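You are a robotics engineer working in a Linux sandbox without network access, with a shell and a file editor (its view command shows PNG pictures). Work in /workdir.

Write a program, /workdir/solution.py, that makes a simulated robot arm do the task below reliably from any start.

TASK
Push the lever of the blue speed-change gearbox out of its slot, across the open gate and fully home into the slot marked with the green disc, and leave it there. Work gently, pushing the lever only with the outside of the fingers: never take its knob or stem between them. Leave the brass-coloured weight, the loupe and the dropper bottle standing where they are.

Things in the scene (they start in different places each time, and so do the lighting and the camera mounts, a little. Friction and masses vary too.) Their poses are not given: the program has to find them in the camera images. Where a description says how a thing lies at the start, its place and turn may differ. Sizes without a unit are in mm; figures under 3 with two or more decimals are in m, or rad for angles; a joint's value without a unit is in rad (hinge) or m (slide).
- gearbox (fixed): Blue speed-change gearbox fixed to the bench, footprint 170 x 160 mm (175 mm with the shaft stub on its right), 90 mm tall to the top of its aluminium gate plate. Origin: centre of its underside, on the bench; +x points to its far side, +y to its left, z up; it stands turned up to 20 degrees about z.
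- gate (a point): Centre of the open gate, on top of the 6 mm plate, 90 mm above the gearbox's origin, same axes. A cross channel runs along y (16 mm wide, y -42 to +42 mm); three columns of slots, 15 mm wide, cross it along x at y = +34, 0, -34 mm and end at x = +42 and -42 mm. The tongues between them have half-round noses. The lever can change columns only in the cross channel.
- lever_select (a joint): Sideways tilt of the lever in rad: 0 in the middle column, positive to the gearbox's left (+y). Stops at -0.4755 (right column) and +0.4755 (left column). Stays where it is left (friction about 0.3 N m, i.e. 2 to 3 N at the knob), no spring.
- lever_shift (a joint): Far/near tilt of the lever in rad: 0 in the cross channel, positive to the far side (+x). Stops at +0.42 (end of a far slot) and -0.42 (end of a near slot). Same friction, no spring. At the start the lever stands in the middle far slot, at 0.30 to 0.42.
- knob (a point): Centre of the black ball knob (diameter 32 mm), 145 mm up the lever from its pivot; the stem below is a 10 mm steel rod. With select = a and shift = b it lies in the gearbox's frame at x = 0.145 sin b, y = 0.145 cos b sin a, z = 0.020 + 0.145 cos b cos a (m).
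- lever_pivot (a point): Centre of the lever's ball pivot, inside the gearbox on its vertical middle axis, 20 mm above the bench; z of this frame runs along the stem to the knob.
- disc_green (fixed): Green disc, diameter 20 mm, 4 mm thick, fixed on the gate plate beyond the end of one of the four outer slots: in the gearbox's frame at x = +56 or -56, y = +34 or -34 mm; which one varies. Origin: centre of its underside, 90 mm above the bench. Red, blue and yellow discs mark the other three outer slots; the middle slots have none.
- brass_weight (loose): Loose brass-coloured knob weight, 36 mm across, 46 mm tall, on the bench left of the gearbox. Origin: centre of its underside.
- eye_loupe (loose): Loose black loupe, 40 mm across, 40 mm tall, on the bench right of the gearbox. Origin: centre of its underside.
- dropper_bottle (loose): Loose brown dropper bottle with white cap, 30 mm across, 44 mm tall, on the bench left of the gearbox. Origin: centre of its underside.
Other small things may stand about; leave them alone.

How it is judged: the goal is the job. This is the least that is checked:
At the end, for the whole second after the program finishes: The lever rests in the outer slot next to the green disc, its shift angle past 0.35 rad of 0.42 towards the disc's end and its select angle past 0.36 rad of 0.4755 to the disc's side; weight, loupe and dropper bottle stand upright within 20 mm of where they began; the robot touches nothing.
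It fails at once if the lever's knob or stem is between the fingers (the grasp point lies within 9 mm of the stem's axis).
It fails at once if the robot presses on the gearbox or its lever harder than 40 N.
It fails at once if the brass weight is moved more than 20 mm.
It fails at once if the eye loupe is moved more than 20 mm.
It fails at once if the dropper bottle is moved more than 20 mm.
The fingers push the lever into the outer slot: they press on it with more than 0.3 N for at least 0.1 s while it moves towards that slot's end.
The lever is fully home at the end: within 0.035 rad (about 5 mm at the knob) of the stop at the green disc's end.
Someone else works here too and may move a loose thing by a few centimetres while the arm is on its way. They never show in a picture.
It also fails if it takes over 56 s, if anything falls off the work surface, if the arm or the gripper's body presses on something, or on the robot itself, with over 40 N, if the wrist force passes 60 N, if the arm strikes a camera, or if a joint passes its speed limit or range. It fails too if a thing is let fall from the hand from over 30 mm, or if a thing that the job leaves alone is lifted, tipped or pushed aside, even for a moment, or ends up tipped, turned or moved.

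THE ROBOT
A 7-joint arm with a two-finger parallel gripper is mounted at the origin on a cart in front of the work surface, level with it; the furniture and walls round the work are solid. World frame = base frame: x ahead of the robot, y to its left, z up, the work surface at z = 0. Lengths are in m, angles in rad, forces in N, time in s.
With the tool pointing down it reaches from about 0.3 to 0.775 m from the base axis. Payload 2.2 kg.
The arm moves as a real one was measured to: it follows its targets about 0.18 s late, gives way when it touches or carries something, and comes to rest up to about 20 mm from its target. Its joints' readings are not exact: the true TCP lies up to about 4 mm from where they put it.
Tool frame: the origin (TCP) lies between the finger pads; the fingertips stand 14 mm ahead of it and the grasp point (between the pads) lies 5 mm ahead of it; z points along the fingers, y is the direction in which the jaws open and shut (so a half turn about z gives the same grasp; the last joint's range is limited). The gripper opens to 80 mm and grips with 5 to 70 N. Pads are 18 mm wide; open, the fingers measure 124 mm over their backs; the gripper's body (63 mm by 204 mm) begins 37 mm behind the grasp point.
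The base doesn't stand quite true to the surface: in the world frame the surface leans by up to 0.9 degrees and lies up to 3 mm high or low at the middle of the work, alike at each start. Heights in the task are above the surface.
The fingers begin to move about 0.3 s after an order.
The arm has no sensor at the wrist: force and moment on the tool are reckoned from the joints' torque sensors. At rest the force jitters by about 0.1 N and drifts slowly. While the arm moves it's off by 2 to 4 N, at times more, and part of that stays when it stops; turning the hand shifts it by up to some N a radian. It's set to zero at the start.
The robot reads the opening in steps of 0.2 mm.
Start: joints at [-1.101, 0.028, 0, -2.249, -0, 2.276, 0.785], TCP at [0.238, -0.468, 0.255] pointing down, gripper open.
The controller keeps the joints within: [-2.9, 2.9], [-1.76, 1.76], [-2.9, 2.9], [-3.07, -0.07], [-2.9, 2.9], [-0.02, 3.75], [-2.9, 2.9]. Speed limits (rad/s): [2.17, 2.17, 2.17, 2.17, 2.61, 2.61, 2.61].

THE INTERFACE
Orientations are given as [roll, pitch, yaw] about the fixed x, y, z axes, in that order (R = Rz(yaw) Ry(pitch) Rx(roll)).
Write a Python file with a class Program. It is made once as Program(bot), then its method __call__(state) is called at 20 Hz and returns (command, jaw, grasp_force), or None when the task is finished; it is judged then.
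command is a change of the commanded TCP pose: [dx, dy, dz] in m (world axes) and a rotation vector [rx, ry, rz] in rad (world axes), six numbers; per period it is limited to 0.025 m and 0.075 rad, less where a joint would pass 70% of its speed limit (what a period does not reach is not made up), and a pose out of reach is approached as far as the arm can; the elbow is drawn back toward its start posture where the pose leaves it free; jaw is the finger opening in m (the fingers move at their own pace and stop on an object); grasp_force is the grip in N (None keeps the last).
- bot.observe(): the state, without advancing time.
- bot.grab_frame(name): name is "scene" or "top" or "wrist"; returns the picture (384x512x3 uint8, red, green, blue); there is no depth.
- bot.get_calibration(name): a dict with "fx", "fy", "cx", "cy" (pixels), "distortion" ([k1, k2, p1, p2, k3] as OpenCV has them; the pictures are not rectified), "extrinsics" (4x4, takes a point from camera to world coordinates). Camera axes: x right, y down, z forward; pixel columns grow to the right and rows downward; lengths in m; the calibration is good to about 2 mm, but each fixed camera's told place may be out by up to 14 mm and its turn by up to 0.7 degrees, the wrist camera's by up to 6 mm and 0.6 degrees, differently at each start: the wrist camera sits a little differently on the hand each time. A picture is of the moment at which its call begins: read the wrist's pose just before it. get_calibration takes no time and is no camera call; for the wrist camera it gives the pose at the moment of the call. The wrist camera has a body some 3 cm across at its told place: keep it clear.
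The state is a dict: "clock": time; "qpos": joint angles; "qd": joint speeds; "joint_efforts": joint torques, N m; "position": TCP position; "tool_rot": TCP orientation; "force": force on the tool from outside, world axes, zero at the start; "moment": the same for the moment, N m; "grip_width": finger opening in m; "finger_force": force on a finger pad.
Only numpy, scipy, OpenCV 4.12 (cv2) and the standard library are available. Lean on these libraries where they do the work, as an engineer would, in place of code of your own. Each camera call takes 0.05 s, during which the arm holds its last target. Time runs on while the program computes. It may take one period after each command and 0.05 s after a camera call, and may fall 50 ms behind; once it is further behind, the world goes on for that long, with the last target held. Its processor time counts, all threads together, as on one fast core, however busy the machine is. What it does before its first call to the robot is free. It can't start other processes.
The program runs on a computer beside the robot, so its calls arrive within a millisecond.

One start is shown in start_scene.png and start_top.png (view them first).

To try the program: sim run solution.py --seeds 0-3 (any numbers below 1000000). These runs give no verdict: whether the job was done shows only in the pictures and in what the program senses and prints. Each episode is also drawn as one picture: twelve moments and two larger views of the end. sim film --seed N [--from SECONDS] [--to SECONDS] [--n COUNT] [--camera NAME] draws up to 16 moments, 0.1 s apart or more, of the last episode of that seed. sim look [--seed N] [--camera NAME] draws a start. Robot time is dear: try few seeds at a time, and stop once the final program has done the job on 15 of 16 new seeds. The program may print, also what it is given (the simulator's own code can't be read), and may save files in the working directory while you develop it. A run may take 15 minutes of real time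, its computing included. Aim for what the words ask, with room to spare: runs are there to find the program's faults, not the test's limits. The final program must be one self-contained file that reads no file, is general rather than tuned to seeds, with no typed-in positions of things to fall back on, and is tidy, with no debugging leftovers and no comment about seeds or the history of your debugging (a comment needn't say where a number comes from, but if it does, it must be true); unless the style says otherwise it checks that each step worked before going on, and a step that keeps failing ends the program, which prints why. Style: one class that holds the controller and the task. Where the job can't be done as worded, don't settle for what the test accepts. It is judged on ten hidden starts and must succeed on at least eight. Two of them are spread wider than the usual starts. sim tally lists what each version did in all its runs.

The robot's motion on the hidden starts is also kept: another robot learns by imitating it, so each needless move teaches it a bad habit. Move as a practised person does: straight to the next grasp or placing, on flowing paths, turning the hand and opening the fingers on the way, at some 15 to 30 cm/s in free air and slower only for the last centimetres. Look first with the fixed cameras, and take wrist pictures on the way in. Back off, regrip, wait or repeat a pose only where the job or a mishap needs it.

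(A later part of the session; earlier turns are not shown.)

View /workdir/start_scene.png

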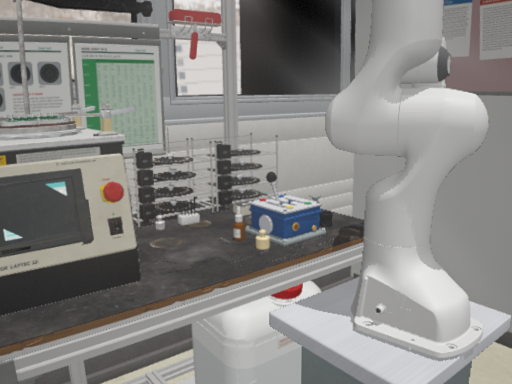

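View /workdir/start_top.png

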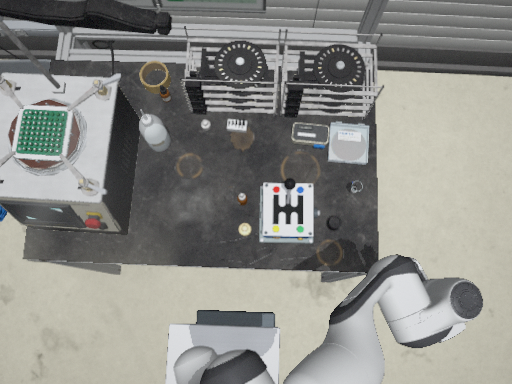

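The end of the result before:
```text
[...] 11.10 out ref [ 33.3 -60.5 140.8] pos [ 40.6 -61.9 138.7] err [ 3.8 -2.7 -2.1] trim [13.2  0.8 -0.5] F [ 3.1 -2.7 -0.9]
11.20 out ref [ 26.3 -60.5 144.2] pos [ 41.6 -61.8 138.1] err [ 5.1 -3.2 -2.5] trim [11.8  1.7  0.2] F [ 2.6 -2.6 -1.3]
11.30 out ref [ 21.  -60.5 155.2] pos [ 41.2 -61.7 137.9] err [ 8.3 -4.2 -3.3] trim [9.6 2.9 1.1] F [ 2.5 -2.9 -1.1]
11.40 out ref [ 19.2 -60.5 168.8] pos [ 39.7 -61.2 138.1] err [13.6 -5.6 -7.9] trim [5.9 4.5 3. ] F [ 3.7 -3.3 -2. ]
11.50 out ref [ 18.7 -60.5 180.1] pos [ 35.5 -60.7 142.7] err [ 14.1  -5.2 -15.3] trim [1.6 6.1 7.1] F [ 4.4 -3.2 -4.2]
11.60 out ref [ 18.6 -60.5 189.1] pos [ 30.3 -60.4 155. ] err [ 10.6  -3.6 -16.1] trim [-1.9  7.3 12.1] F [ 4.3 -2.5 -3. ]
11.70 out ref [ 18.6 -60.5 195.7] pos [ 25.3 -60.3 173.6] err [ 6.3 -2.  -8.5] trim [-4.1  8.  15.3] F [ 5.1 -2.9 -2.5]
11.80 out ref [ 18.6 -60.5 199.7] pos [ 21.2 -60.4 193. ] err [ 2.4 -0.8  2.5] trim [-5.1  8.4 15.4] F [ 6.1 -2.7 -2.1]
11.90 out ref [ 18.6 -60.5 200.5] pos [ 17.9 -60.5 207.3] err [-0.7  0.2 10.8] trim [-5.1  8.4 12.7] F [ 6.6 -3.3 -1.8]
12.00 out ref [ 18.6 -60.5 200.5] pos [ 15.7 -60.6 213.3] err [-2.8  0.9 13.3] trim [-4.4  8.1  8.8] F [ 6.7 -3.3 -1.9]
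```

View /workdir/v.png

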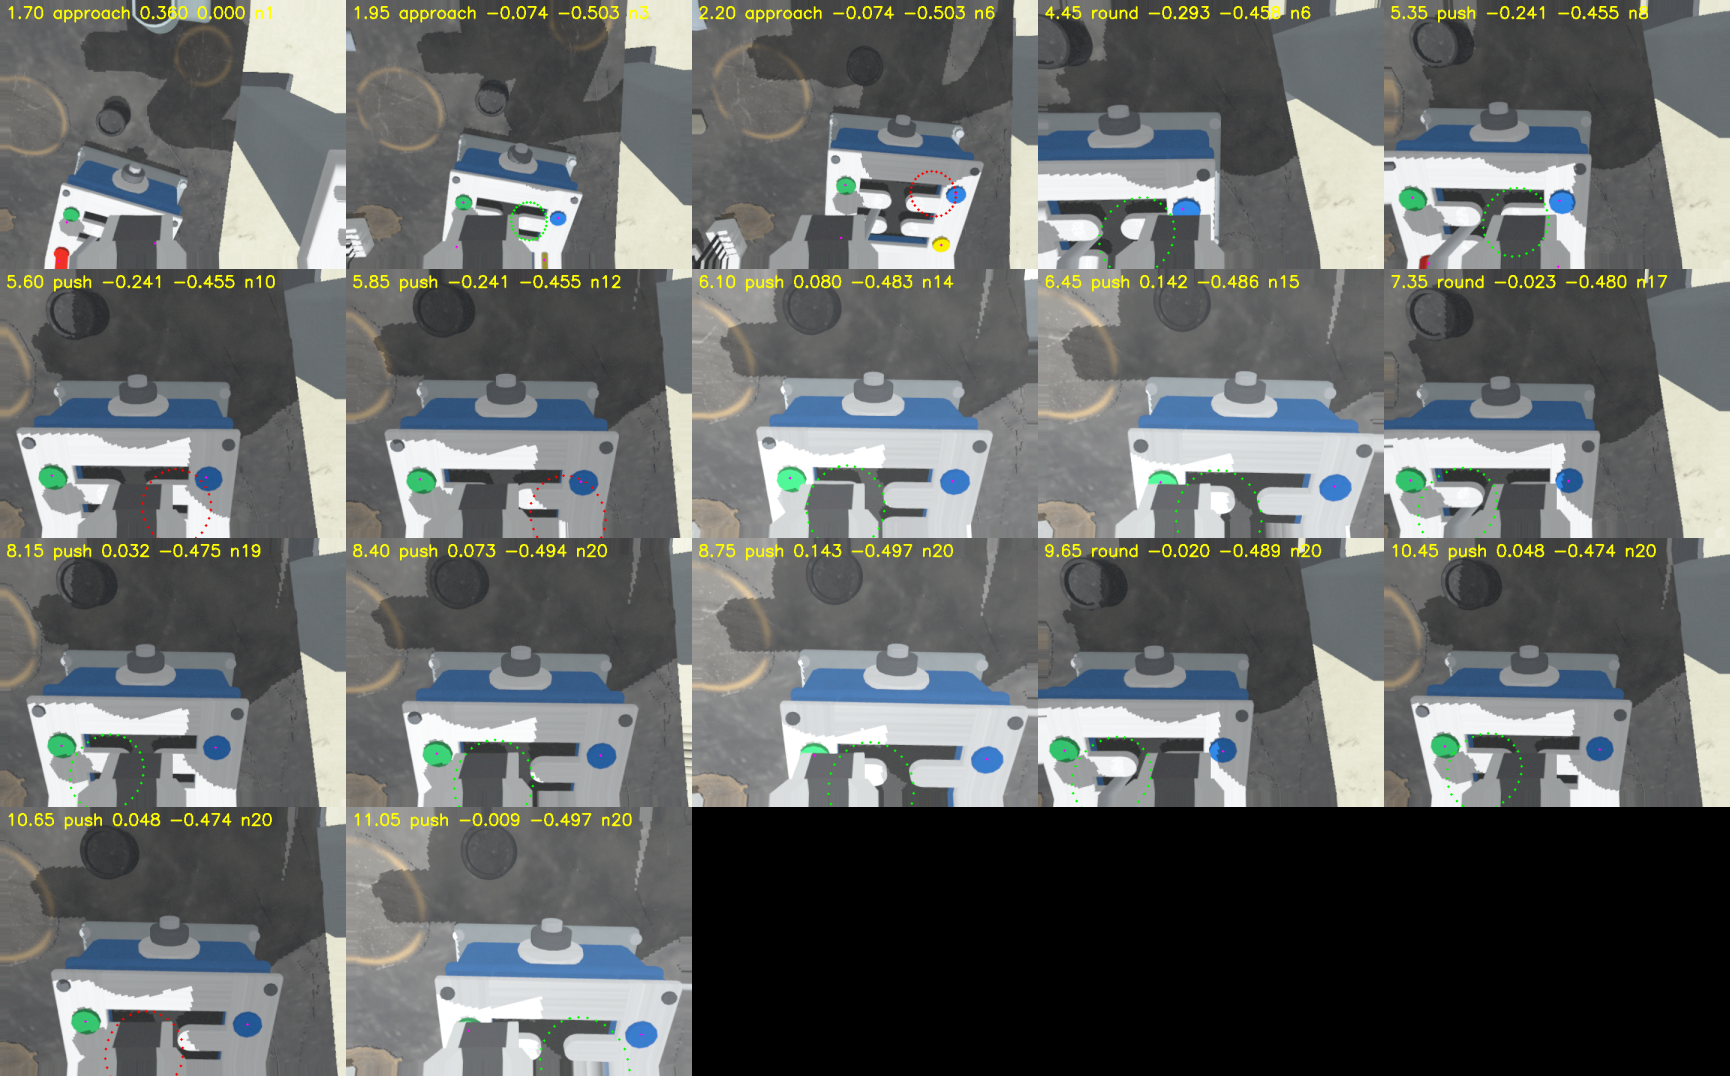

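```bash
cd /workdir; python3 -c "import matplotlib; print(matplotlib.__version__)"; cat > kin.py <<'E'
import numpy as np,pickle,glob
from scipy.spatial.transform import Rotation as Rot
DH=[(0,.333,0),(0,0,-1),(0,.316,1),(.0825,0,1),(-.0825,.384,-1),(0,0,1),(.088,0,1)]
def fk(q,L=.2104):
    T=np.eye(4);o=[];z=[]
    for (a,d,al),t in zip(DH,q):
        A=np.eye(4);A[:3,:3]=Rot.from_euler('XZ',[al*np.pi/2,t]).as_matrix();A[:3,3]=[a,-np.sin(al*np.pi/2)*d,np.cos(al*np.pi/2)*d]
        T=T@A;o.append(T[:3,3]);z.append(T[:3,2])
    p=T[:3,3]+L*T[:3,2];z=np.array(z)
    return p,T[:3,:3]@Rot.from_euler('z',-np.pi/4).as_matrix(),np.vstack([np.cross(z,p-np.array(o)).T,z.T])
E
cat > t6.py <<'E'
from kin import *
np.set_printoptions(precision=1,suppress=True,linewidth=220)
d=pickle.load(open('d/r_490_-70.pkl','rb'))['log']
for l in d[::60]: print((fk(l['st']['qpos'])[0]-l['st']['position'])*1e3)
Rt=Rot.from_euler('xyz',[np.pi,0,-.3395-np.pi/2])
for i,l in enumerate(d):
    st=l['st']
    if 5.6<st['clock']<9.0:
        p,R,J=fk(st['qpos']);e=np.r_[d[i-1]['target']-st['position'],(Rt*Rot.from_euler('xyz',st['tool_rot']).inv()).as_rotvec()]
        print('%.2f'%st['clock'],'e',e*1e3,'dq',np.linalg.pinv(J)@e*1e3,'qd',st['qd']*1e3)
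E
python3 t6.py
```

```text
[-0.   0.  -4.8]
[-0.1  0.  -4.8]
[ 0.   0.  -4.8]
[-0.  -0.1 -4.8]
5.65 e [24.6 -3.1 -2.6  0.4 11.3 -2.4] dq [  7.5  67.6  -0.3  89.5 -17.8 -33.3  23.9] qd [ 39.4 267.7 -31.6 258.7  -6.2   1.4   0.3]
5.70 e [24.3 -3.1 -1.4 -0.5 11.4 -2.8] dq [  8.1  63.2  -0.7  88.8 -18.3 -36.9  24.9] qd [ 34.9 229.4 -27.7 234.2 -11.3 -12.3   2.6]
5.75 e [24.  -3.1 -0.5 -1.  11.5 -3.9] dq [  8.5  60.4  -1.2  88.6 -18.2 -39.3  25.7] qd [ 40.8 213.4 -31.2 249.3 -20.5 -34.7   1.4]
5.85 e [19.9 -2.4 -0.  -1.3 11.8 -6.2] dq [  8.5  49.2  -1.8  75.3 -16.  -37.4  25.6] qd [ 47.3 182.5 -37.  253.  -16.7 -68.7   0.6]
5.90 e [22.5 -2.9 -1.3 -1.3 12.  -7.1] dq [  9.5  58.4  -2.4  84.7 -17.4 -37.8  27.9] qd [ 41.7 164.1 -31.8 236.3 -11.1 -68.3   0.5]
5.95 e [22.4 -2.7 -2.2 -1.5 12.2 -7.8] dq [ 10.1  60.2  -2.7  84.4 -17.8 -35.9  29.1] qd [ 36.  146.4 -27.8 206.3 -12.3 -56.2   2.1]
6.00 e [22.5 -2.5 -3.3 -1.3 12.5 -8.9] dq [ 10.7  62.9  -2.9  85.  -17.7 -34.2  30.4] qd [ 38.  156.9 -29.7 217.1 -24.3 -50.2   0.3]
6.10 e [ 19.3  -1.6  -4.   -0.7  13.5 -11.3] dq [ 10.9  56.6  -3.1  74.7 -15.4 -31.2  30.9] qd [ 45.9 178.3 -35.7 220.2 -18.1 -33.    0.1]
6.15 e [ 21.7  -1.6  -6.2  -0.5  13.9 -12.4] dq [ 12.5  67.   -3.5  83.1 -16.7 -29.6  34.1] qd [ 43.4 185.  -33.7 209.  -13.4 -22.1  -1.2]
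6.20 e [ 20.5  -1.1  -6.1  -0.6  14.  -13.4] dq [ 12.9  63.9  -3.7  79.1 -16.1 -28.7  34.9] qd [ 40.9 178.  -28.8 190.1 -17.3 -10.1  -0.9]
6.25 e [ 19.2  -0.7  -5.7  -0.5  14.  -14.8] dq [ 13.1  59.4  -3.8  74.6 -14.8 -28.7  35.4] qd [ 45.3 194.8 -31.5 190.9 -21.4   2.    0.8]
6.30 e [ 17.5  -0.3  -4.9  -0.3  13.9 -16.3] dq [ 13.1  53.4  -3.9  69.  -13.3 -29.   35.6] qd [ 49.9 191.8 -32.7 183.5 -21.2   2.5  -1. ]
6.35 e [ 15.7  -0.   -3.7  -0.4  13.4 -17.6] dq [ 12.8  46.3  -3.9  62.7 -11.7 -29.4  35.3] qd [ 51.  178.5 -34.5 165.9 -15.3   0.5   4.2]
6.45 e [ 12.1   0.3  -0.7  -0.6  11.9 -19. ] dq [ 11.5  30.8  -3.9  49.5  -8.7 -30.1  33.2] qd [ 49.3 131.5 -33.6 115.4  -8.4   0.6   9.2]
6.50 e [  8.3   1.    1.9  -0.7  11.2 -19.4] dq [ 10.4  16.   -3.4  35.5  -6.5 -30.1  31.3] qd [ 39.7  97.8 -26.6  84.7  -3.4   1.2   6. ]
6.55 e [  4.5   1.8   3.6  -0.8  10.7 -19.6] dq [  9.5   3.3  -3.   21.5  -4.9 -28.2  30.1] qd [ 29.3  61.5 -22.1  51.1  -0.   -1.    7.9]
6.60 e [  0.1   2.9   5.   -0.8  10.1 -19.6] dq [  8.7 -10.2  -2.3   5.1  -3.3 -24.7  28.7] qd [ 26.7   8.3 -23.2  -2.4  -1.4  -0.8   6. ]
6.65 e [ -5.1   4.4   6.2  -0.6   9.3 -19.4] dq [  7.7 -25.1  -1.5 -14.5  -1.3 -19.3  27.1] qd [ 26.7   1.9 -23.7  -0.7  -2.   -6.1   8. ]
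6.70 e [-11.6   6.2   7.4  -0.5   8.6 -19.2] dq [  6.7 -43.3  -0.5 -39.    0.8 -12.2  25.5] qd [ 24.9  -1.4 -23.1  -3.1   1.5 -20.5   6.7]
6.75 e [-19.7   8.4   9.   -0.5   7.4 -19. ] dq [  5.4 -66.    0.6 -69.5   3.3  -3.3  23.5] qd [ 23.7 -15.3 -20.7 -41.6  -0.8   3.6   5.5]
6.80 e [-27.6  10.4  11.1  -0.7   5.2 -19. ] dq [  4.  -89.9   1.8 -99.9   6.    5.5  21.4] qd [  17.6  -71.6  -20.  -133.1   -3.     1.4    1.3]
6.85 e [-34.1  12.1  13.7  -1.2   1.2 -19. ] dq [   2.5 -112.1    2.9 -126.3    8.9   13.7   19. ] qd [  14.3 -156.3  -19.1 -250.5   -1.4    0.5   -1.5]
6.90 e [-38.9  13.3  16.4  -1.8  -4.  -19.1] dq [   1.1 -131.     4.1 -146.6   12.1   20.4   16.4] qd [   9.1 -256.2  -16.3 -368.    -0.8    1.3    0.4]
6.95 e [-41.6  13.9  18.8  -2.2  -9.8 -19.1] dq [  -0.2 -144.8    5.1 -159.2   15.4   24.9   13.3] qd [   7.2 -355.4  -10.5 -468.    -0.8   -0.5    0.6]
7.00 e [-42.   13.8  20.4  -2.3 -15.4 -19.1] dq [  -1.3 -151.9    5.9 -162.7   18.8   26.7    9.9] qd [   4.7 -450.3  -13.7 -541.7   -1.    -0.5   -1.4]
7.05 e [-40.5  13.   21.1  -1.9 -20.  -19. ] dq [  -2.2 -152.4    6.2 -158.1   22.1   25.9    6. ] qd [   2.2 -521.7  -13.7 -592.8   -0.7   -0.1    0.9]
7.10 e [-37.3  11.5  21.2  -0.8 -23.2 -18.8] dq [  -3.1 -147.     5.8 -146.3   25.4   22.4    1.3] qd [   1.4 -568.5  -16.4 -607.    -1.2   -1.7    1.3]
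7.15 e [-27.6   7.7  20.2   0.7 -24.8 -18.4] dq [  -4.  -122.9    4.2 -110.4   27.1   11.6   -3.7] qd [   2.  -588.5  -20.8 -589.8    0.9   -0.4    1.8]
7.20 e [-15.9   4.8  17.    2.8 -24.7 -17.5] dq [ -3.  -88.    3.2 -68.9  27.2   4.3  -5.1] qd [   2.  -570.7  -25.7 -532.6    1.1   -0.9    1.9]
7.25 e [ -5.9   2.6  12.9   5.2 -22.5 -16.2] dq [ -1.7 -53.5   2.6 -32.8  26.8  -0.2  -5.6] qd [  -1.4 -487.9  -33.8 -408.3    0.3   -1.9    0. ]
7.35 e [  4.    1.3   5.2  10.1 -13.6 -13.1] dq [ 0.6 -7.7  2.6  5.4 25.9 -2.6 -5.8] qd [  -1.6 -214.8  -28.8 -112.7   -1.2   -1.    -0. ]
7.40 e [ -8.9   7.4   1.2  11.8  -9.4 -11.8] dq [  3.3 -31.    5.  -38.5  28.3  13.5  -3.6] qd [ -0.5 -80.7 -23.2  -0.9   0.5   1.7   0. ]
7.45 e [ -3.8   6.4  -1.5  12.5  -7.4 -10.8] dq [  3.8 -10.5   5.2 -20.7  26.4  14.   -2.3] qd [  0.7 -19.3 -14.9 -14.8  -1.3   1.6  -2.6]
7.50 e [  0.8   5.5  -2.4  12.1  -9.2 -10.5] dq [ 4.2  2.5  5.4 -7.1 25.2 15.2 -1. ] qd [  6.9  -8.6  -6.8 -77.3  -0.2  -4.5   0.4]
7.55 e [  2.9   5.1  -1.7  11.1 -12.7 -10.8] dq [ 4.4  5.   5.6 -2.3 25.  16.5 -0. ] qd [ 17.4  -1.1  -6.  -72.2   0.9   4.3   1.2]
7.60 e [  6.    4.1  -0.9  10.3 -15.3 -11.6] dq [ 4.3 10.2  5.5  6.5 24.6 15.6  0.7] qd [ 22.7  -1.7  -4.2 -37.6   1.3   0.8  -0.6]
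7.65 e [ 11.2   2.1  -0.9  10.  -16.4 -12.4] dq [ 3.8 23.5  4.8 23.8 23.5 12.8  1.3] qd [ 27.1  -0.9  -7.6 -10.4   0.5   1.4  -0. ]
7.70 e [ 16.2   0.2  -1.5  10.1 -16.3 -13.4] dq [ 3.1 38.1  4.  41.2 22.2  9.8  1.7] qd [ 23.7   1.6 -10.7  -1.2  -1.3  14.9   0. ]
7.75 e [ 21.3  -1.9  -2.3  10.4 -15.1 -14.1] dq [ 2.4 54.   3.3 59.6 20.8  6.1  2.2] qd [22.7  9.7 -9.9  9.2 -0.3 32.6  0.6]
7.80 e [ 26.4  -3.8  -3.3  10.7 -13.6 -14.6] dq [ 1.9 70.1  2.6 78.2 19.3  2.   2.6] qd [ 20.3  45.7 -13.7  60.1  -0.9  18.3   1.9]
7.85 e [ 30.7  -5.4  -4.5  11.  -11.9 -14.7] dq [ 1.5 84.9  2.2 94.3 17.8 -1.1  3.1] qd [ 17.6 100.9 -17.5 135.9   2.2  -1.   -0.1]
7.90 e [ 33.8  -6.4  -5.9  11.4  -9.6 -14.6] dq [  1.2  96.7   1.9 106.3  16.3  -3.6   3.7] qd [ 13.8 162.3 -18.6 218.1   2.2  -0.5  -0.1]
7.95 e [ 35.2  -6.9  -7.4  11.7  -6.7 -14.3] dq [  1.2 104.8   1.9 113.6  14.9  -5.7   4.4] qd [ 12.4 227.7 -20.1 285.6   0.2   0.6   0.2]
8.00 e [ 35.3  -6.9  -8.8  12.   -3.6 -13.8] dq [  1.3 108.6   2.  116.2  13.7  -7.6   5.1] qd [ 11.4 277.6 -24.3 336.5  -2.5   0.1  -1.5]
8.05 e [ 34.3  -6.5  -9.8  12.2  -0.8 -13.2] dq [  1.6 108.4   2.3 115.   12.7  -9.2   5.8] qd [ 14.2 323.4 -21.9 367.5  -0.6   1.4  -0.3]
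8.15 e [ 26.9  -4.   -8.7  11.7   2.7 -12.2] dq [  2.   86.4   3.   92.9  12.2 -12.3   6.3] qd [ 16.6 360.2 -22.7 375.2  -0.2  -0.4   1.2]
8.20 e [ 28.2  -3.9  -9.2  11.2   3.3 -11.8] dq [  2.8  90.    3.3  98.1  10.8 -14.4   8.1] qd [ 13.8 348.3 -21.1 346.6   1.6  -0.8   0.3]
8.25 e [ 26.9  -3.2  -8.   10.5   2.9 -11.5] dq [  3.3  82.8   3.6  93.6  10.3 -16.6   9. ] qd [ 16.3 314.3 -15.  299.2  -0.1  -4.3   1. ]
8.30 e [ 26.   -2.6  -6.5   9.8   2.4 -11.5] dq [  3.7  76.3   3.9  90.5   9.9 -19.3  10. ] qd [ 19.3 302.6 -17.3 287.6  -0.9   0.7  -1.9]
8.40 e [ 21.2  -1.4  -3.3   8.9   2.4 -12.2] dq [  3.7  56.6   3.9  74.7  10.  -22.9  10.6] qd [ 27.7 254.8 -17.6 262.5   2.5   0.5  -0.2]
8.45 e [ 23.4  -1.4  -2.9   8.7   3.  -12.8] dq [  4.7  60.4   4.   82.9   9.2 -27.8  12.8] qd [ 27.  225.4 -14.2 238.2   1.1  -0.4   1. ]
8.50 e [ 21.9  -1.   -1.8   8.5   3.6 -13.4] dq [  4.7  54.7   3.9  78.6   9.2 -29.8  13.4] qd [ 26.8 190.8 -10.5 203.5   2.1  -1.2   0.1]
8.55 e [ 20.3  -0.7  -1.1   8.6   4.7 -14.2] dq [  4.6  49.2   3.8  73.9   9.3 -31.6  13.8] qd [ 31.2 178.1 -12.8 207.2  -0.3  -1.   -0.4]
8.60 e [ 18.3  -0.4  -0.6   8.9   6.3 -15.1] dq [  4.4  44.    3.5  68.4   9.5 -32.9  14.1] qd [ 35.  159.5 -16.6 191.5  -0.2   0.3   0.7]
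8.65 e [ 16.1  -0.2  -0.3   9.3   7.8 -16. ] dq [  4.   38.7   3.3  62.2   9.8 -33.6  14.1] qd [ 34.4 136.6 -17.8 167.6   1.5   2.3  -0.9]
8.75 e [ 11.8   0.2   0.5   9.9  10.1 -17.6] dq [  2.8  27.9   2.8  49.4  10.7 -34.   13.5] qd [ 31.1  91.2 -19.6 104.9  -0.5  -0.2  -0.1]
8.80 e [  7.6   0.9   1.5  10.2  10.7 -18.2] dq [  2.   16.2   2.8  34.8  11.5 -31.7  12.7] qd [ 26.1  69.6 -16.3  75.9  -1.6  -0.4  -1.3]
8.85 e [  3.7   1.9   2.2  10.3  10.9 -18.5] dq [  1.6   5.8   2.9  21.   12.1 -28.5  12.4] qd [ 18.2  41.2 -13.6  38.7   0.6  -3.4   1.6]
8.90 e [ -0.6   3.1   2.9  10.4  10.6 -18.7] dq [  1.3  -6.1   3.2   4.9  12.8 -24.   12.2] qd [ 16.9   4.3 -14.9   0.6  -2.7 -11.4  -1. ]
8.95 e [ -5.8   4.7   3.6  10.6   9.8 -19. ] dq [  1.  -20.3   3.7 -14.9  13.9 -17.7  11.9] qd [ 19.4   0.5 -17.6   0.6  -8.4  -5.8   4.1]
Traceback (most recent call last):
  File "<string>", line 1, in <module>
    import matplotlib; print(matplotlib.__version__)
    ^^^^^^^^^^^^^^^^^
ModuleNotFoundError: No module named 'matplotlib'
```

```bash
cd /workdir; sed -i 's/L=.2104/L=.2056/' kin.py; cat > t7.py <<'E'
from kin import *
np.set_printoptions(precision=4,suppress=True,linewidth=220)
runs=[]
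log,_=pickle.load(open('d/e_603.pkl','rb')); runs.append([(st,p,Rot.from_euler('xyz',r)) for st,p,r in log][8:])
d=pickle.load(open('d/r_490_-70.pkl','rb'))['log']
runs.append([(l['st'],l['target'],Rot.from_euler('xyz',l['box'][3:])*Rot.from_euler('xyz',[np.pi,0,-np.pi/2])) for l in d if l['st']['clock']>3])
for delay in (0.001,.026,.051):
  X=[];Y=[]
  for r in runs:
    t=np.array([a[0]['clock'] for a in r]);qd=np.array([a[0]['qd'] for a in r]);qdd=np.gradient(qd,t,axis=0)
    for i in range(3,len(r)-1):
        if t[i+1]-t[i-2]>.16: continue
        st=r[i][0];J=fk(st['qpos'])[2]
        def E(k): return np.r_[r[k][1]-st['position'],(r[k][2]*Rot.from_euler('xyz',st['tool_rot']).inv()).as_rotvec()]
        w=delay/.05; e=E(i-1)*(1-w)+E(i-2)*w
        Y.append(np.linalg.pinv(J)@e);X.append((qd[i],qdd[i]))
  X=np.array(X);Y=np.array(Y);print(delay)
  for j in range(7):
    m=abs(X[:,0,j])>.02;A=np.c_[np.sign(X[m,0,j]),X[m,0,j],X[m,1,j],np.ones(m.sum())]
    c=np.linalg.lstsq(A,Y[m,j])[0];print(j+1,m.sum(),c,(A@c-Y[m,j]).std().round(4),'stuck range',np.percentile(Y[~m,j],[3,97]))
E
python3 t7.py
```

```text
0.001
1 110 [-0.0004  0.1306  0.0145 -0.0004] 0.0079 stuck range [-0.0196  0.0172]
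2 125 [ 0.0298  0.1631  0.0284 -0.0013] 0.0078 stuck range [-0.0614  0.0512]
3 99 [0.0141 0.0743 0.0066 0.0186] 0.0055 stuck range [-0.0089  0.0168]
4 138 [0.0253 0.2024 0.023  0.0075] 0.0105 stuck range [-0.0401  0.0537]
5 36 [0.0247 0.153  0.0005 0.0022] 0.0028 stuck range [-0.0248  0.0289]
6 56 [ 0.0222  0.1064  0.0156 -0.0058] 0.0085 stuck range [-0.0338  0.0296]
7 51 [0.0246 0.1623 0.0137 0.0048] 0.0076 stuck range [-0.009   0.0517]
0.026
1 110 [0.0002 0.1114 0.012  0.0002] 0.0071 stuck range [-0.0168  0.0173]
2 125 [ 0.0276  0.1562  0.0236 -0.0016] 0.0061 stuck range [-0.0521  0.0433]
3 99 [0.0118 0.0649 0.0053 0.0156] 0.0052 stuck range [-0.009  0.016]
4 138 [0.0242 0.1901 0.0177 0.0073] 0.0084 stuck range [-0.0315  0.047 ]
5 36 [ 0.0251  0.1233 -0.0011  0.0024] 0.0029 stuck range [-0.0247  0.0286]
6 56 [ 0.0221  0.0931  0.0126 -0.0054] 0.0081 stuck range [-0.0331  0.0274]
7 51 [0.0253 0.1368 0.0104 0.0048] 0.0075 stuck range [-0.0089  0.0512]
0.051
1 110 [0.0007 0.0921 0.0095 0.0007] 0.0065 stuck range [-0.014   0.0173]
2 125 [ 0.0254  0.1492  0.0189 -0.0019] 0.0051 stuck range [-0.0431  0.0355]
3 99 [0.0094 0.0555 0.004  0.0127] 0.005 stuck range [-0.0092  0.0149]
4 138 [0.023  0.1778 0.0124 0.007 ] 0.0071 stuck range [-0.0333  0.0391]
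5 36 [ 0.0255  0.0936 -0.0027  0.0026] 0.0031 stuck range [-0.0248  0.0282]
6 56 [ 0.022   0.0797  0.0095 -0.005 ] 0.0078 stuck range [-0.0317  0.0248]
7 51 [0.0261 0.1113 0.0071 0.0047] 0.008 stuck range [-0.0082  0.051 ]
```

```bash
cd /workdir; python3 - <<'E'
s=open('solution.py').read()
def rep(a,b):
    global s
    assert s.count(a)==1,a
    s=s.replace(a,b)
def block(a,b,new):
    global s
    i=s.index(a);j=s.index(b,i);s=s[:i]+new+s[j:]
rep('''# Motion
LAG = 0.18
TRIM_GAIN, ERROR_GAIN, MAX_TRIM = 3.0, 0.3, 0.025
''','''# Arm: modified Denavit-Hartenberg rows (a, d, alpha), and how far friction holds each joint back
LINKS = [(0, 0.333, 0), (0, 0, -90), (0, 0.316, 90), (0.0825, 0, 90),
         (-0.0825, 0.384, -90), (0, 0, 90), (0.088, 0, 90)]
FRICTION_LAG = np.array([0.007, 0.025, 0.007, 0.023, 0.02, 0.02, 0.02])
LAG = 0.18
ERROR_GAIN, DAMPING, TRIM_GAIN, MAX_TRIM = 1.0, 0.12, 3.0, 0.02

# Motion
''')
rep("self.lever = np.array([0.36, 0.0])","self.lever = np.array([STOPS[0], 0.0])")
block('        start, first_guess =','        self.side = side\n','''        end = self.beside_knob(self.lever, side, GAP, hand)
        path = self.curve(self.point, [0.0, -0.10, self.point[2] + 0.02], end + [0.008, -0.06, 0.05], end)
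        turn = Slerp([0, 1], Rotation.concatenate([self.hand, hand]))
        finger_views = [self.picture("wrist")]
        last_look, located = -1.0, False
        for done, point in self.sweep(path, FREE_SPEED, 0.0, TOUCH_SPEED):
            left = np.linalg.norm(point - end)
            if left < 0.22 and len(finger_views) == 1:
                finger_views.append(self.picture("wrist"))
                self.calibrate_wrist(finger_views)
            elif 0.02 < left < 0.15 and self.state["clock"] > last_look + 0.24:
                last_look = self.state["clock"]
                located = self.refine_gearbox(self.picture("wrist"))
            if left < 0.04 and not located:
                raise RuntimeError("the wrist camera did not find the gate's discs")
            yield self.servo(point, turn(self.ease(done / 0.9)))
''')
rep("0.3 < reached / stroke","0.4 < reached / stroke")
rep('''        self.trim = np.zeros(3)
''','''        self.trim = np.zeros(3)
        self.sliding = np.zeros(7)  # which way each joint is to slide, from -1 to 1
        self.rotation = self.target_rotation
''')
block('        clock = self.state["clock"]\n        elapsed = min(clock - self.trail','        self.target = self.target + move','''        jacobian = self.jacobian()
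        advance = np.r_[position - self.trail[-1][1:], (rotation * self.rotation.inv()).as_rotvec()]
        self.sliding = np.clip(self.sliding + np.linalg.pinv(jacobian) @ advance / 0.005, -1, 1)
        lead = jacobian @ (FRICTION_LAG * self.sliding)
        self.rotation = rotation

        clock = self.state["clock"]
        elapsed = min(clock - self.trail[-1][0], 0.1)
        self.trail.append(np.r_[clock, position])
        times, *track = np.array(self.trail).T
        before, due, after = np.transpose([np.interp(clock - LAG + np.array([-0.05, 0, 0.05]), times, x)
                                           for x in track])
        error = due - self.state["position"]
        speed_error = (after - before) / 0.1 - jacobian[:3] @ self.state["qd"]
        self.trim = np.clip(self.trim + TRIM_GAIN * elapsed * error, -MAX_TRIM, MAX_TRIM)

        position = position + lead[:3] + self.trim + ERROR_GAIN * error + DAMPING * speed_error
        rotation = Rotation.from_rotvec(lead[3:]) * rotation
        move = self.limit(position - self.target, 0.022)
        turn = self.limit((rotation * self.target_rotation.inv()).as_rotvec(), 0.06)
''')
rep('''    @staticmethod
    def limit(''','''    def jacobian(self):
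        """TCP velocity and spin per unit speed of each joint."""
        frame, origin, columns = Rotation.identity(), np.zeros(3), []
        for (a, d, alpha), angle in zip(LINKS, self.state["qpos"]):
            frame = frame * Rotation.from_euler("XZ", [np.radians(alpha), 0.0])
            origin = origin + frame.apply([a, 0.0, d])
            frame = frame * Rotation.from_euler("z", angle)
            axis = frame.apply([0.0, 0.0, 1.0])
            columns.append(np.r_[np.cross(axis, self.state["position"] - origin), axis])
        return np.transpose(columns)

    @staticmethod
    def limit('''.replace('"XZ", [np.radians(alpha), 0.0]','"x", alpha, degrees=True'))
block('            inner, outer = (self.project','        levers = self.grid(np.arange(-0.46','''            core, inner, outer = (self.project(view, centres + spokes * r)
                                  for r in (0.65 * radius, radius - band, radius + band))
            weight = self.sample(clear, inner) * self.sample(clear, outer)
            contrast = np.tanh((self.sample(grey, outer) - self.sample(grey, inner)) / 0.25)
            bright = self.sample(grey, core) > np.log(KNOB_GREY + 10)
            return (weight * (contrast - 2 * bright)).sum(axis=1) / np.maximum(weight.sum(axis=1), 28)

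''')
rep('''"""How much darker the inside of each lever state's knob outline is than the outside."""''','''"""How well each lever state's knob outline bounds a dark patch."""''')
rep('IN_CHANNEL, IN_COLUMN','KNOB_GREY = 80  # the black knob is never brighter than this\nIN_CHANNEL, IN_COLUMN')
rep("        if scores.max() < 0.4:\n","        self.score = scores.max()\n        if scores.max() < 0.4:\n")
open('solution.py','w').write(s)
E
sed -i "s/n=len(s.sightings)))/n=len(s.sightings),score=getattr(s,'score',0)))/" devtail.py
sed -i "s/n%d'%(l\['t'\],l\['ph'\],\*l\['lever'\],l\['n'\])/s%.2f'%(l['t'],l['ph'],*l['lever'],l['score'])/" show.py
cat > fake.py <<'E'
# crude offline arm + lever model for tuning the servo
from kin import *
import solution as S,sys
np.set_printoptions(precision=1,suppress=True,linewidth=200)
def run(box,green,verbose=False,delay=5,fs=1.,b0=.35):
    f=np.array([.007,.028,.007,.025,.025,.022,.025])*fs;T=np.array([.12,.16,.12,.19,.13,.11,.14]);m=np.array([.015,.025,.012,.02,.004,.013,.01]);K=np.array([200,120,200,120,60,60,20.])
    q=np.array([-1.101,.028,0,-2.249,0,2.276,.785]);qd=q*0;qt=q.copy();tp,tR,_=fk(q);tR=Rot.from_matrix(tR)
    W=dict(t=0,F=np.zeros(3));lev=np.array([b0,0]);hist=[qt.copy()]*delay;B=Rot.from_euler('xyz',box[3:]);rec=[]
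    def obs():
        p,R,J=fk(q);return dict(clock=W['t'],qpos=q.copy(),qd=qd+np.random.randn(7)*.002,position=p,tool_rot=Rot.from_matrix(R).as_euler('xyz'),force=W['F'].copy())
    def adv():
        p0,R,J=fk(q);q0=q.copy()
        for i in range(10):
            p=p0+J[:3]@(q-q0);k=B.apply(S.Program.knob_centre(lev))+box[:3];kl=R.T@(k-p);v=kl-np.clip(kl,[-.0085,-.0143,-.05],[.0085,.0143,.013]);n=np.linalg.norm(v)
            Fk=R@v/n*max(.016-n,0)*5000;W['F']=-Fk
            G=np.array([S.Program.knob_centre(lev+e)-S.Program.knob_centre(lev) for e in np.eye(2)*1e-4])/1e-4;tq=G@B.inv().apply(Fk)
            lev[:]=np.clip(lev+np.sign(tq)*np.maximum(abs(tq)-.35,0)*.005,-S.STOPS,S.STOPS)
            hist.append(qt.copy());u=hist.pop(0)-q-J[:3].T@Fk/K+[0,.002,0,-.007,0,.005,0]
            v=(m*qd+.005*u);qd[:]=np.sign(v)*np.maximum(abs(v)-.005*f,0)/(m+.005*T);q[:]+=qd*.005
        W['t']+=.05
    class P(S.Program):
        ph='app'
        def find_gearbox(s): s.box=box+[.012,-.012,0,0,0,.03];c=['red','blue','yellow'];c.insert(green,'green');s.colours=c
        def picture(s,n): adv();s.state=obs()
        def calibrate_wrist(s,v):pass
        def refine_gearbox(s,v): s.box=box+np.r_[np.random.randn(3)*.0003,0,0,0];return True
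        def read_lever(s): l=lev.copy();s.picture(0);s.lever=l+np.random.randn(2)*.003;return True
        def push(s,*a):
            s.ph='push';yield from super().push(*a);W.setdefault('L',[]).append(lev.copy())
        def go_round(s,*a): s.ph='round';yield from super().go_round(*a)
        def withdraw(s,**a): s.ph='out';yield from super().withdraw(**a)
    pr=P(None)
    while (r:=pr(obs())) is not None:
        tr=np.array(pr.trail).T;st=pr.state;e=st['position']-[np.interp(st['clock']-S.LAG,tr[0],x) for x in tr[1:]]
        R=Rot.from_euler('xyz',st['tool_rot']);ext=max((st['position']+R.apply([a,b,-.032]))[0] for a in(-.025,.025) for b in(-.102,.102))
        rec.append((pr.ph,np.linalg.norm(e),np.linalg.norm(W['F']),ext,np.linalg.norm(r[0][:3])))
        if verbose: print('%.2f'%W['t'],pr.ph,pr.to_box(st['position'])*1e3,e*1e3,lev*1e3,W['F'],r[0][:3]*1e3)
        tp=tp+r[0][:3];tR=Rot.from_rotvec(r[0][3:])*tR
        for _ in range(3):
            p,R,J=fk(qt);qt+=np.linalg.pinv(J)@np.r_[tp-p,(tR*Rot.from_matrix(R).inv()).as_rotvec()]
        adv()
    o={k:round(1e3*np.percentile([x[1] for x in rec if x[0]==k],90),1) for k in('app','round','push','out')}
    return {k:float(v) for k,v in o.items()},'T %.1f F %.1f ext %.3f Fround %.1f'%(W['t'],max(x[2] for x in rec),max(x[3] for x in rec),max(x[2] for x in rec if x[0] in('app','round'))),np.array(W['L']).ravel()*1e3
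if __name__=='__main__':
  S.print=lambda *a:None
  for g in [(.3,0,3),(.5,.1,2),(1,.12,3),(1,.2,3),(1.5,.2,3),(2,.25,4)]:
    S.ERROR_GAIN,S.DAMPING,S.TRIM_GAIN=g;print(g)
    print(*run(np.array([.49,-.07,0,0,0,-.34]),1));print(*run(np.array([.61,-.1,0,0,0,.3]),2,delay=10,fs=.8))
E
time python3 fake.py
```

```text
(0.3, 0, 3)
{'app': 7.5, 'round': 34.8, 'push': 17.8, 'out': 71.6} T 5.9 F 31.0 ext 0.714 Fround 15.2 [340.8   0. ]
{'app': 6.7, 'round': 21.2, 'push': 21.5, 'out': 64.4} T 8.5 F 37.9 ext 0.844 Fround 23.5 [350.    0.  418.1   6.6]
(0.5, 0.1, 2)
{'app': 6.4, 'round': 32.8, 'push': 18.3, 'out': 75.1} T 6.1 F 45.9 ext 0.710 Fround 24.1 [337.4   0. ]
{'app': 5.7, 'round': 23.0, 'push': 15.1, 'out': 62.7} T 8.7 F 40.8 ext 0.838 Fround 25.6 [343.8   0.  362.3   0. ]
(1, 0.12, 3)
{'app': 5.9, 'round': 27.6, 'push': 17.0, 'out': 61.8} T 6.0 F 46.5 ext 0.709 Fround 8.7 [332.4   0. ]
{'app': 5.9, 'round': 22.5, 'push': 13.8, 'out': 54.7} T 8.6 F 39.4 ext 0.845 Fround 27.5 [347.    0.  371.1   0. ]
(1, 0.2, 3)
{'app': 7.8, 'round': 10.8, 'push': 12.9, 'out': 17.6} T 10.5 F 9.4 ext 0.692 Fround 7.5 [ -32.7    0.   -53.3 -475.5  420.  -475.5]
{'app': 8.0, 'round': 17.7, 'push': 14.1, 'out': 55.5} T 8.6 F 47.5 ext 0.838 Fround 27.6 [342.7   0.  359.3   0. ]
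(1.5, 0.2, 3)
{'app': 7.7, 'round': 7.0, 'push': 10.1, 'out': 15.3} T 10.7 F 10.1 ext 0.691 Fround 7.9 [ -10.9    0.   -18.9 -475.5  420.  -475.5]
{'app': 8.2, 'round': 14.3, 'push': 13.7, 'out': 46.1} T 8.5 F 37.2 ext 0.836 Fround 9.8 [342.1   0.  356.9   0. ]
(2, 0.25, 4)
{'app': 7.2, 'round': 6.4, 'push': 8.2, 'out': 11.9} T 10.5 F 9.2 ext 0.691 Fround 7.2 [  -6.7    0.   -10.7 -475.5  420.  -475.5]
{'app': 14.3, 'round': 15.2, 'push': 15.4, 'out': 45.8} T 8.6 F 36.8 ext 0.838 Fround 11.8 [338.3   0.  347.9   0. ]

real	0m5.726s
user	0m6.238s
sys	0m0.062s
```

```bash
cd /workdir; python3 -c "
from fake import *
print(S.Program.hand_rotation(.4).as_matrix()*100)
print(run(np.array([.49,-.07,0,0,0,-.34]),1,True))" | sed -n '1,3p;40,100p'
```

```text
[[   0.   -92.1   38.9]
 [-100.    -0.     0. ]
 [   0.   -38.9  -92.1]]
1.95 app [  54.5 -112.6  229.9] [ 1.2  2.7 -1.5] [350.   0.] [-0. -0.  0.] [ 1.3  5.7 -3.7]
2.05 app [ 64.5 -90.4 221.7] [-3.5 -2.9  1.1] [350.   0.] [-0. -0.  0.] [16.3 13.2 -6.6]
2.10 app [ 67.8 -81.8 217.5] [-4.2 -3.5  1.3] [350.   0.] [-0. -0.  0.] [15.3 12.8 -9.4]
2.15 app [ 71.2 -73.9 213.6] [-3.7 -2.6  0.9] [350.   0.] [-0. -0.  0.] [ 4.5  4.  -5.5]
2.20 app [ 75.3 -65.4 209.6] [-0.2  0.8 -0.9] [350.   0.] [-0. -0.  0.] [ 1.7  1.9 -4.1]
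2.30 app [ 82.9 -48.9 200.1] [-3.6 -0.9  2.9] [350.   0.] [ 0. -0.  0.] [ 13.6  12.  -12.5]
2.35 app [ 86.5 -41.2 195.3] [-2.5  0.1  2.8] [350.   0.] [ 0. -0.  0.] [ 0.9  4.1 -4.9]
2.40 app [ 90.2 -33.5 190.2] [0.1 2.3 1.4] [350.   0.] [ 0. -0.  0.] [-3.9 -2.3  0.6]
2.45 app [ 93.6 -26.  184.8] [ 3.6  5.9 -1.8] [350.   0.] [ 0. -0.  0.] [ 0.1  1.1 -1. ]
2.50 app [ 96.1 -19.7 179.5] [ 4.   6.1 -2.2] [350.   0.] [ 0. -0.  0.] [ 7.1 10.6 -8.7]
2.55 app [ 97.9 -14.9 174.7] [ 2.3  3.2 -0.3] [350.   0.] [ 0. -0.  0.] [ 1.6  5.5 -4.1]
2.60 app [ 99.4 -10.4 170.2] [ 3.1  3.2 -1.2] [350.   0.] [ 0. -0.  0.] [-4.1 -1.9  2.5]
2.65 app [100.5  -5.8 166. ] [ 4.   3.7 -2.1] [350.   0.] [ 0. -0. -0.] [-0.9  0.3 -1.5]
2.70 app [100.9  -2.1 162.5] [ 4.4  3.9 -2.8] [350.   0.] [ 0. -0. -0.] [ 0.2  0.7 -0.1]
2.75 push [100.8   0.5 159.7] [ 4.3  3.6 -3.1] [350.   0.] [ 0. -0. -0.] [-14.6   5.7 -15.4]
2.80 push [100.6   2.  158. ] [ 4.   2.6 -2.8] [350.   0.] [ 0. -0. -0.] [-4.1  1.8 10.1]
2.85 push [100.4   2.5 157.3] [ 3.7  1.8 -2.3] [350.   0.] [ 0. -0. -0.] [-0.5 -0.1  9.1]
2.90 push [ 99.7   2.7 156.5] [ 3.8  1.6 -1.6] [350.   0.] [ 0. -0. -0.] [-5.5 -0.5  0.4]
2.95 push [ 98.4   2.8 155.7] [ 4.9  1.3 -0.3] [350.   0.] [ 0. -0. -0.] [-5.2  0.1  2.5]
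3.00 push [ 96.6   2.3 155.2] [ 5.5  0.6 -0.8] [350.   0.] [ 0. -0. -0.] [-3.6  1.1  4.2]
3.05 push [ 94.2   1.4 155.2] [ 5.5 -0.5 -1.3] [350.   0.] [ 0. -0. -0.] [-2.8  2.4  1.9]
3.10 push [ 91.2   0.2 156. ] [ 5.  -1.5 -1.9] [350.   0.] [ 0. -0. -0.] [-2.4  2.3  1.8]
3.15 push [ 87.7  -0.8 157.5] [ 4.3 -2.4 -2. ] [350.   0.] [ 0. -0. -0.] [-2.8  1.5  0.6]
3.20 push [ 84.   -1.5 159.6] [ 3.7 -2.9 -1.6] [350.   0.] [ 0. -0. -0.] [-3.3  1.  -0.2]
3.25 push [ 80.2  -1.9 162. ] [ 3.1 -3.1 -0.7] [350.   0.] [ 0. -0. -0.] [-3.3  1.5 -0.3]
3.30 push [ 76.9  -2.2 164.8] [ 3.  -3.4  0.6] [337.9   0. ] [ 5.3 -1.9 -0. ] [-6.5  2.8 -2.9]
3.35 push [ 74.8  -2.5 168.4] [ 4.2 -4.1  2.9] [321.9   0. ] [ 4.2 -1.5  0. ] [-7.4  2.8 -2.9]
3.40 push [ 73.1  -2.5 171.9] [ 5.7 -4.7  5.1] [310.   0.] [ 4.1 -1.4  0.2] [-5.8  2.  -1.1]
3.45 push [ 71.1  -2.2 174.8] [ 7.1 -4.9  6.7] [299.   0.] [ 4.2 -1.5  0.9] [-5.1  1.2 -0.6]
3.50 push [ 68.7  -1.8 177.2] [ 8.2 -4.8  8. ] [287.3   0. ] [ 4.5 -1.6  1.7] [-5.3  1.1 -1. ]
3.60 push [ 63.3  -0.9 181.3] [ 9.9 -4.4 10.1] [261.4   0. ] [ 4.8 -1.8  3.1] [-10.8   3.5  -3.6]
3.65 push [ 60.5  -0.7 183.1] [10.7 -4.5 11. ] [250.2   0. ] [ 4.7 -1.8  3.9] [-4.9  1.4 -1.6]
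3.70 push [ 57.5  -0.5 184.7] [11.1 -4.4 11.9] [238.   0.] [ 5.1 -1.9  5.2] [-4.2  1.5 -2.1]
3.75 push [ 54.4  -0.3 186.3] [11.5 -4.4 12.8] [226.9   0. ] [ 4.8 -1.8  6.3] [-4.3  1.  -3.3]
3.85 push [ 48.3  -0.1 189.3] [12.  -4.3 14.6] [221.2   0. ] [ 2.4 -1.   8.2] [-7.3  2.3 -5.6]
3.90 push [ 45.1  -0.  189.9] [11.2 -4.  14.9] [221.2   0. ] [ 0.6 -0.3  8.2] [ 0.  -0.1 -0.5]
3.95 push [ 41.   -0.  189.3] [ 9.5 -3.4 14.1] [223.8   0. ] [-1.   0.3  9.8] [0.9 0.3 1.3]
4.00 push [ 36.8  -0.2 187.9] [ 7.8 -3.  12.7] [233.4   0. ] [-1.3  0.4 12.1] [-0.8  0.5 -0.1]
4.05 push [ 33.2  -0.4 186.7] [ 6.2 -2.6 11.4] [247.6   0. ] [-1.4  0.4 12.7] [ 0.5  0.2 -1.2]
4.10 push [ 30.2  -0.7 185.8] [ 4.6 -2.3 10.5] [262.3   0. ] [-1.3  0.4 12.1] [0.7 0.6 0.6]
4.15 push [ 27.9  -1.  184.8] [ 3.3 -2.2  9.6] [276.9   0. ] [-1.2  0.4 11.8] [0.7 1.1 1.2]
4.20 push [ 26.3  -1.2 183.9] [ 2.5 -2.1  8.7] [292.   0.] [-1.2  0.4 11.6] [-1.1 -0.1  0.2]
4.25 push [ 25.4  -1.2 183.1] [ 2.2 -2.1  7.9] [307.4   0. ] [-1.6  0.6 10.6] [-0.2 -0.1  0.4]
4.30 push [ 24.5  -1.1 182.4] [ 1.7 -1.8  7.3] [323.6   0. ] [-2.2  0.8  5.9] [ 1.8 -0.4  1.3]
4.40 round [ 21.7  -1.2 179.9] [-1.  -1.   4.8] [334.7   0. ] [-1.8  0.7  2.3] [10.9 -2.1  3.4]
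4.45 round [ 20.2  -1.4 178.6] [-2.5 -0.6  3.5] [335.   0.] [-1.7  0.6  1.6] [ 9.7 -1.6 -3.4]
4.50 round [ 19.4  -1.5 177.5] [-3.4 -0.4  2.4] [335.1   0. ] [-2.   0.7  1.6] [ 1.4 -2.8 -1.4]
4.55 round [ 18.1  -1.4 175.1] [-5.2  0.4 -0.1] [336.4   0. ] [-2.1  0.7  1.1] [ 6.8 -5.1  4.7]
4.60 round [ 16.4  -1.3 171.4] [-7.9  1.5 -3.7] [336.4   0. ] [-0.  0.  0.] [11.4 -4.7  5. ]
4.65 round [ 15.3  -1.5 167.8] [-11.6   2.5  -7.3] [336.4   0. ] [-0.  0. -0.] [12.3 -1.2  2.9]
4.70 round [ 15.7  -2.  164.8] [-14.9   3.1 -10.2] [336.4   0. ] [-0.  0. -0.] [10.9 -1.5  1.7]
4.75 round [ 18.2  -2.3 162.7] [-17.3   3.7 -12. ] [337.7   0. ] [-4.   1.4 -0.1] [ 9.8 -2.8  0.5]
4.80 round [ 21.6  -1.9 160.6] [-19.7   4.9 -13.7] [359.7   0. ] [-6.1  2.1  0. ] [12.3 -6.4  3.4]
4.85 round [ 25.7  -1.1 158.2] [-22.1   6.7 -15.5] [387.7   0. ] [-7.   2.4  0.2] [10.7 -5.6  2.8]
4.90 round [ 30.8  -0.1 155.9] [-23.4   8.3 -17.1] [420.   0.] [-8.2  2.8  0.4] [ 8.7 -4.5  2.6]
Giving up: the hand ran into something
4.95 out [ 35.1   1.1 152.4] [-25.5  10.3 -19.8] [420.   0.] [-30.9  10.5   2.2] [14.  -7.8 12.3]
5.00 out [ 34.5   2.9 145.5] [-32.   14.4 -25.9] [420.   0.] [-33.6  11.3   3.2] [16.5 -8.5 11.9]
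5.05 out [ 31.8   4.7 137.7] [-40.3  19.3 -32.6] [420.   0.] [-27.7   9.2   3.9] [16.4 -8.6 11.9]
5.10 out [ 31.1   6.2 132.3] [-44.6  22.4 -37.5] [420.   0.] [-32.1  10.5   6.2] [ 5.9 -4.8 10.6]
5.15 out [ 31.9   7.7 129.1] [-44.8  24.1 -40.8] [420.   -1.7] [-42.2  20.1  10.7] [ 1.6 -7.3 14.8]
```

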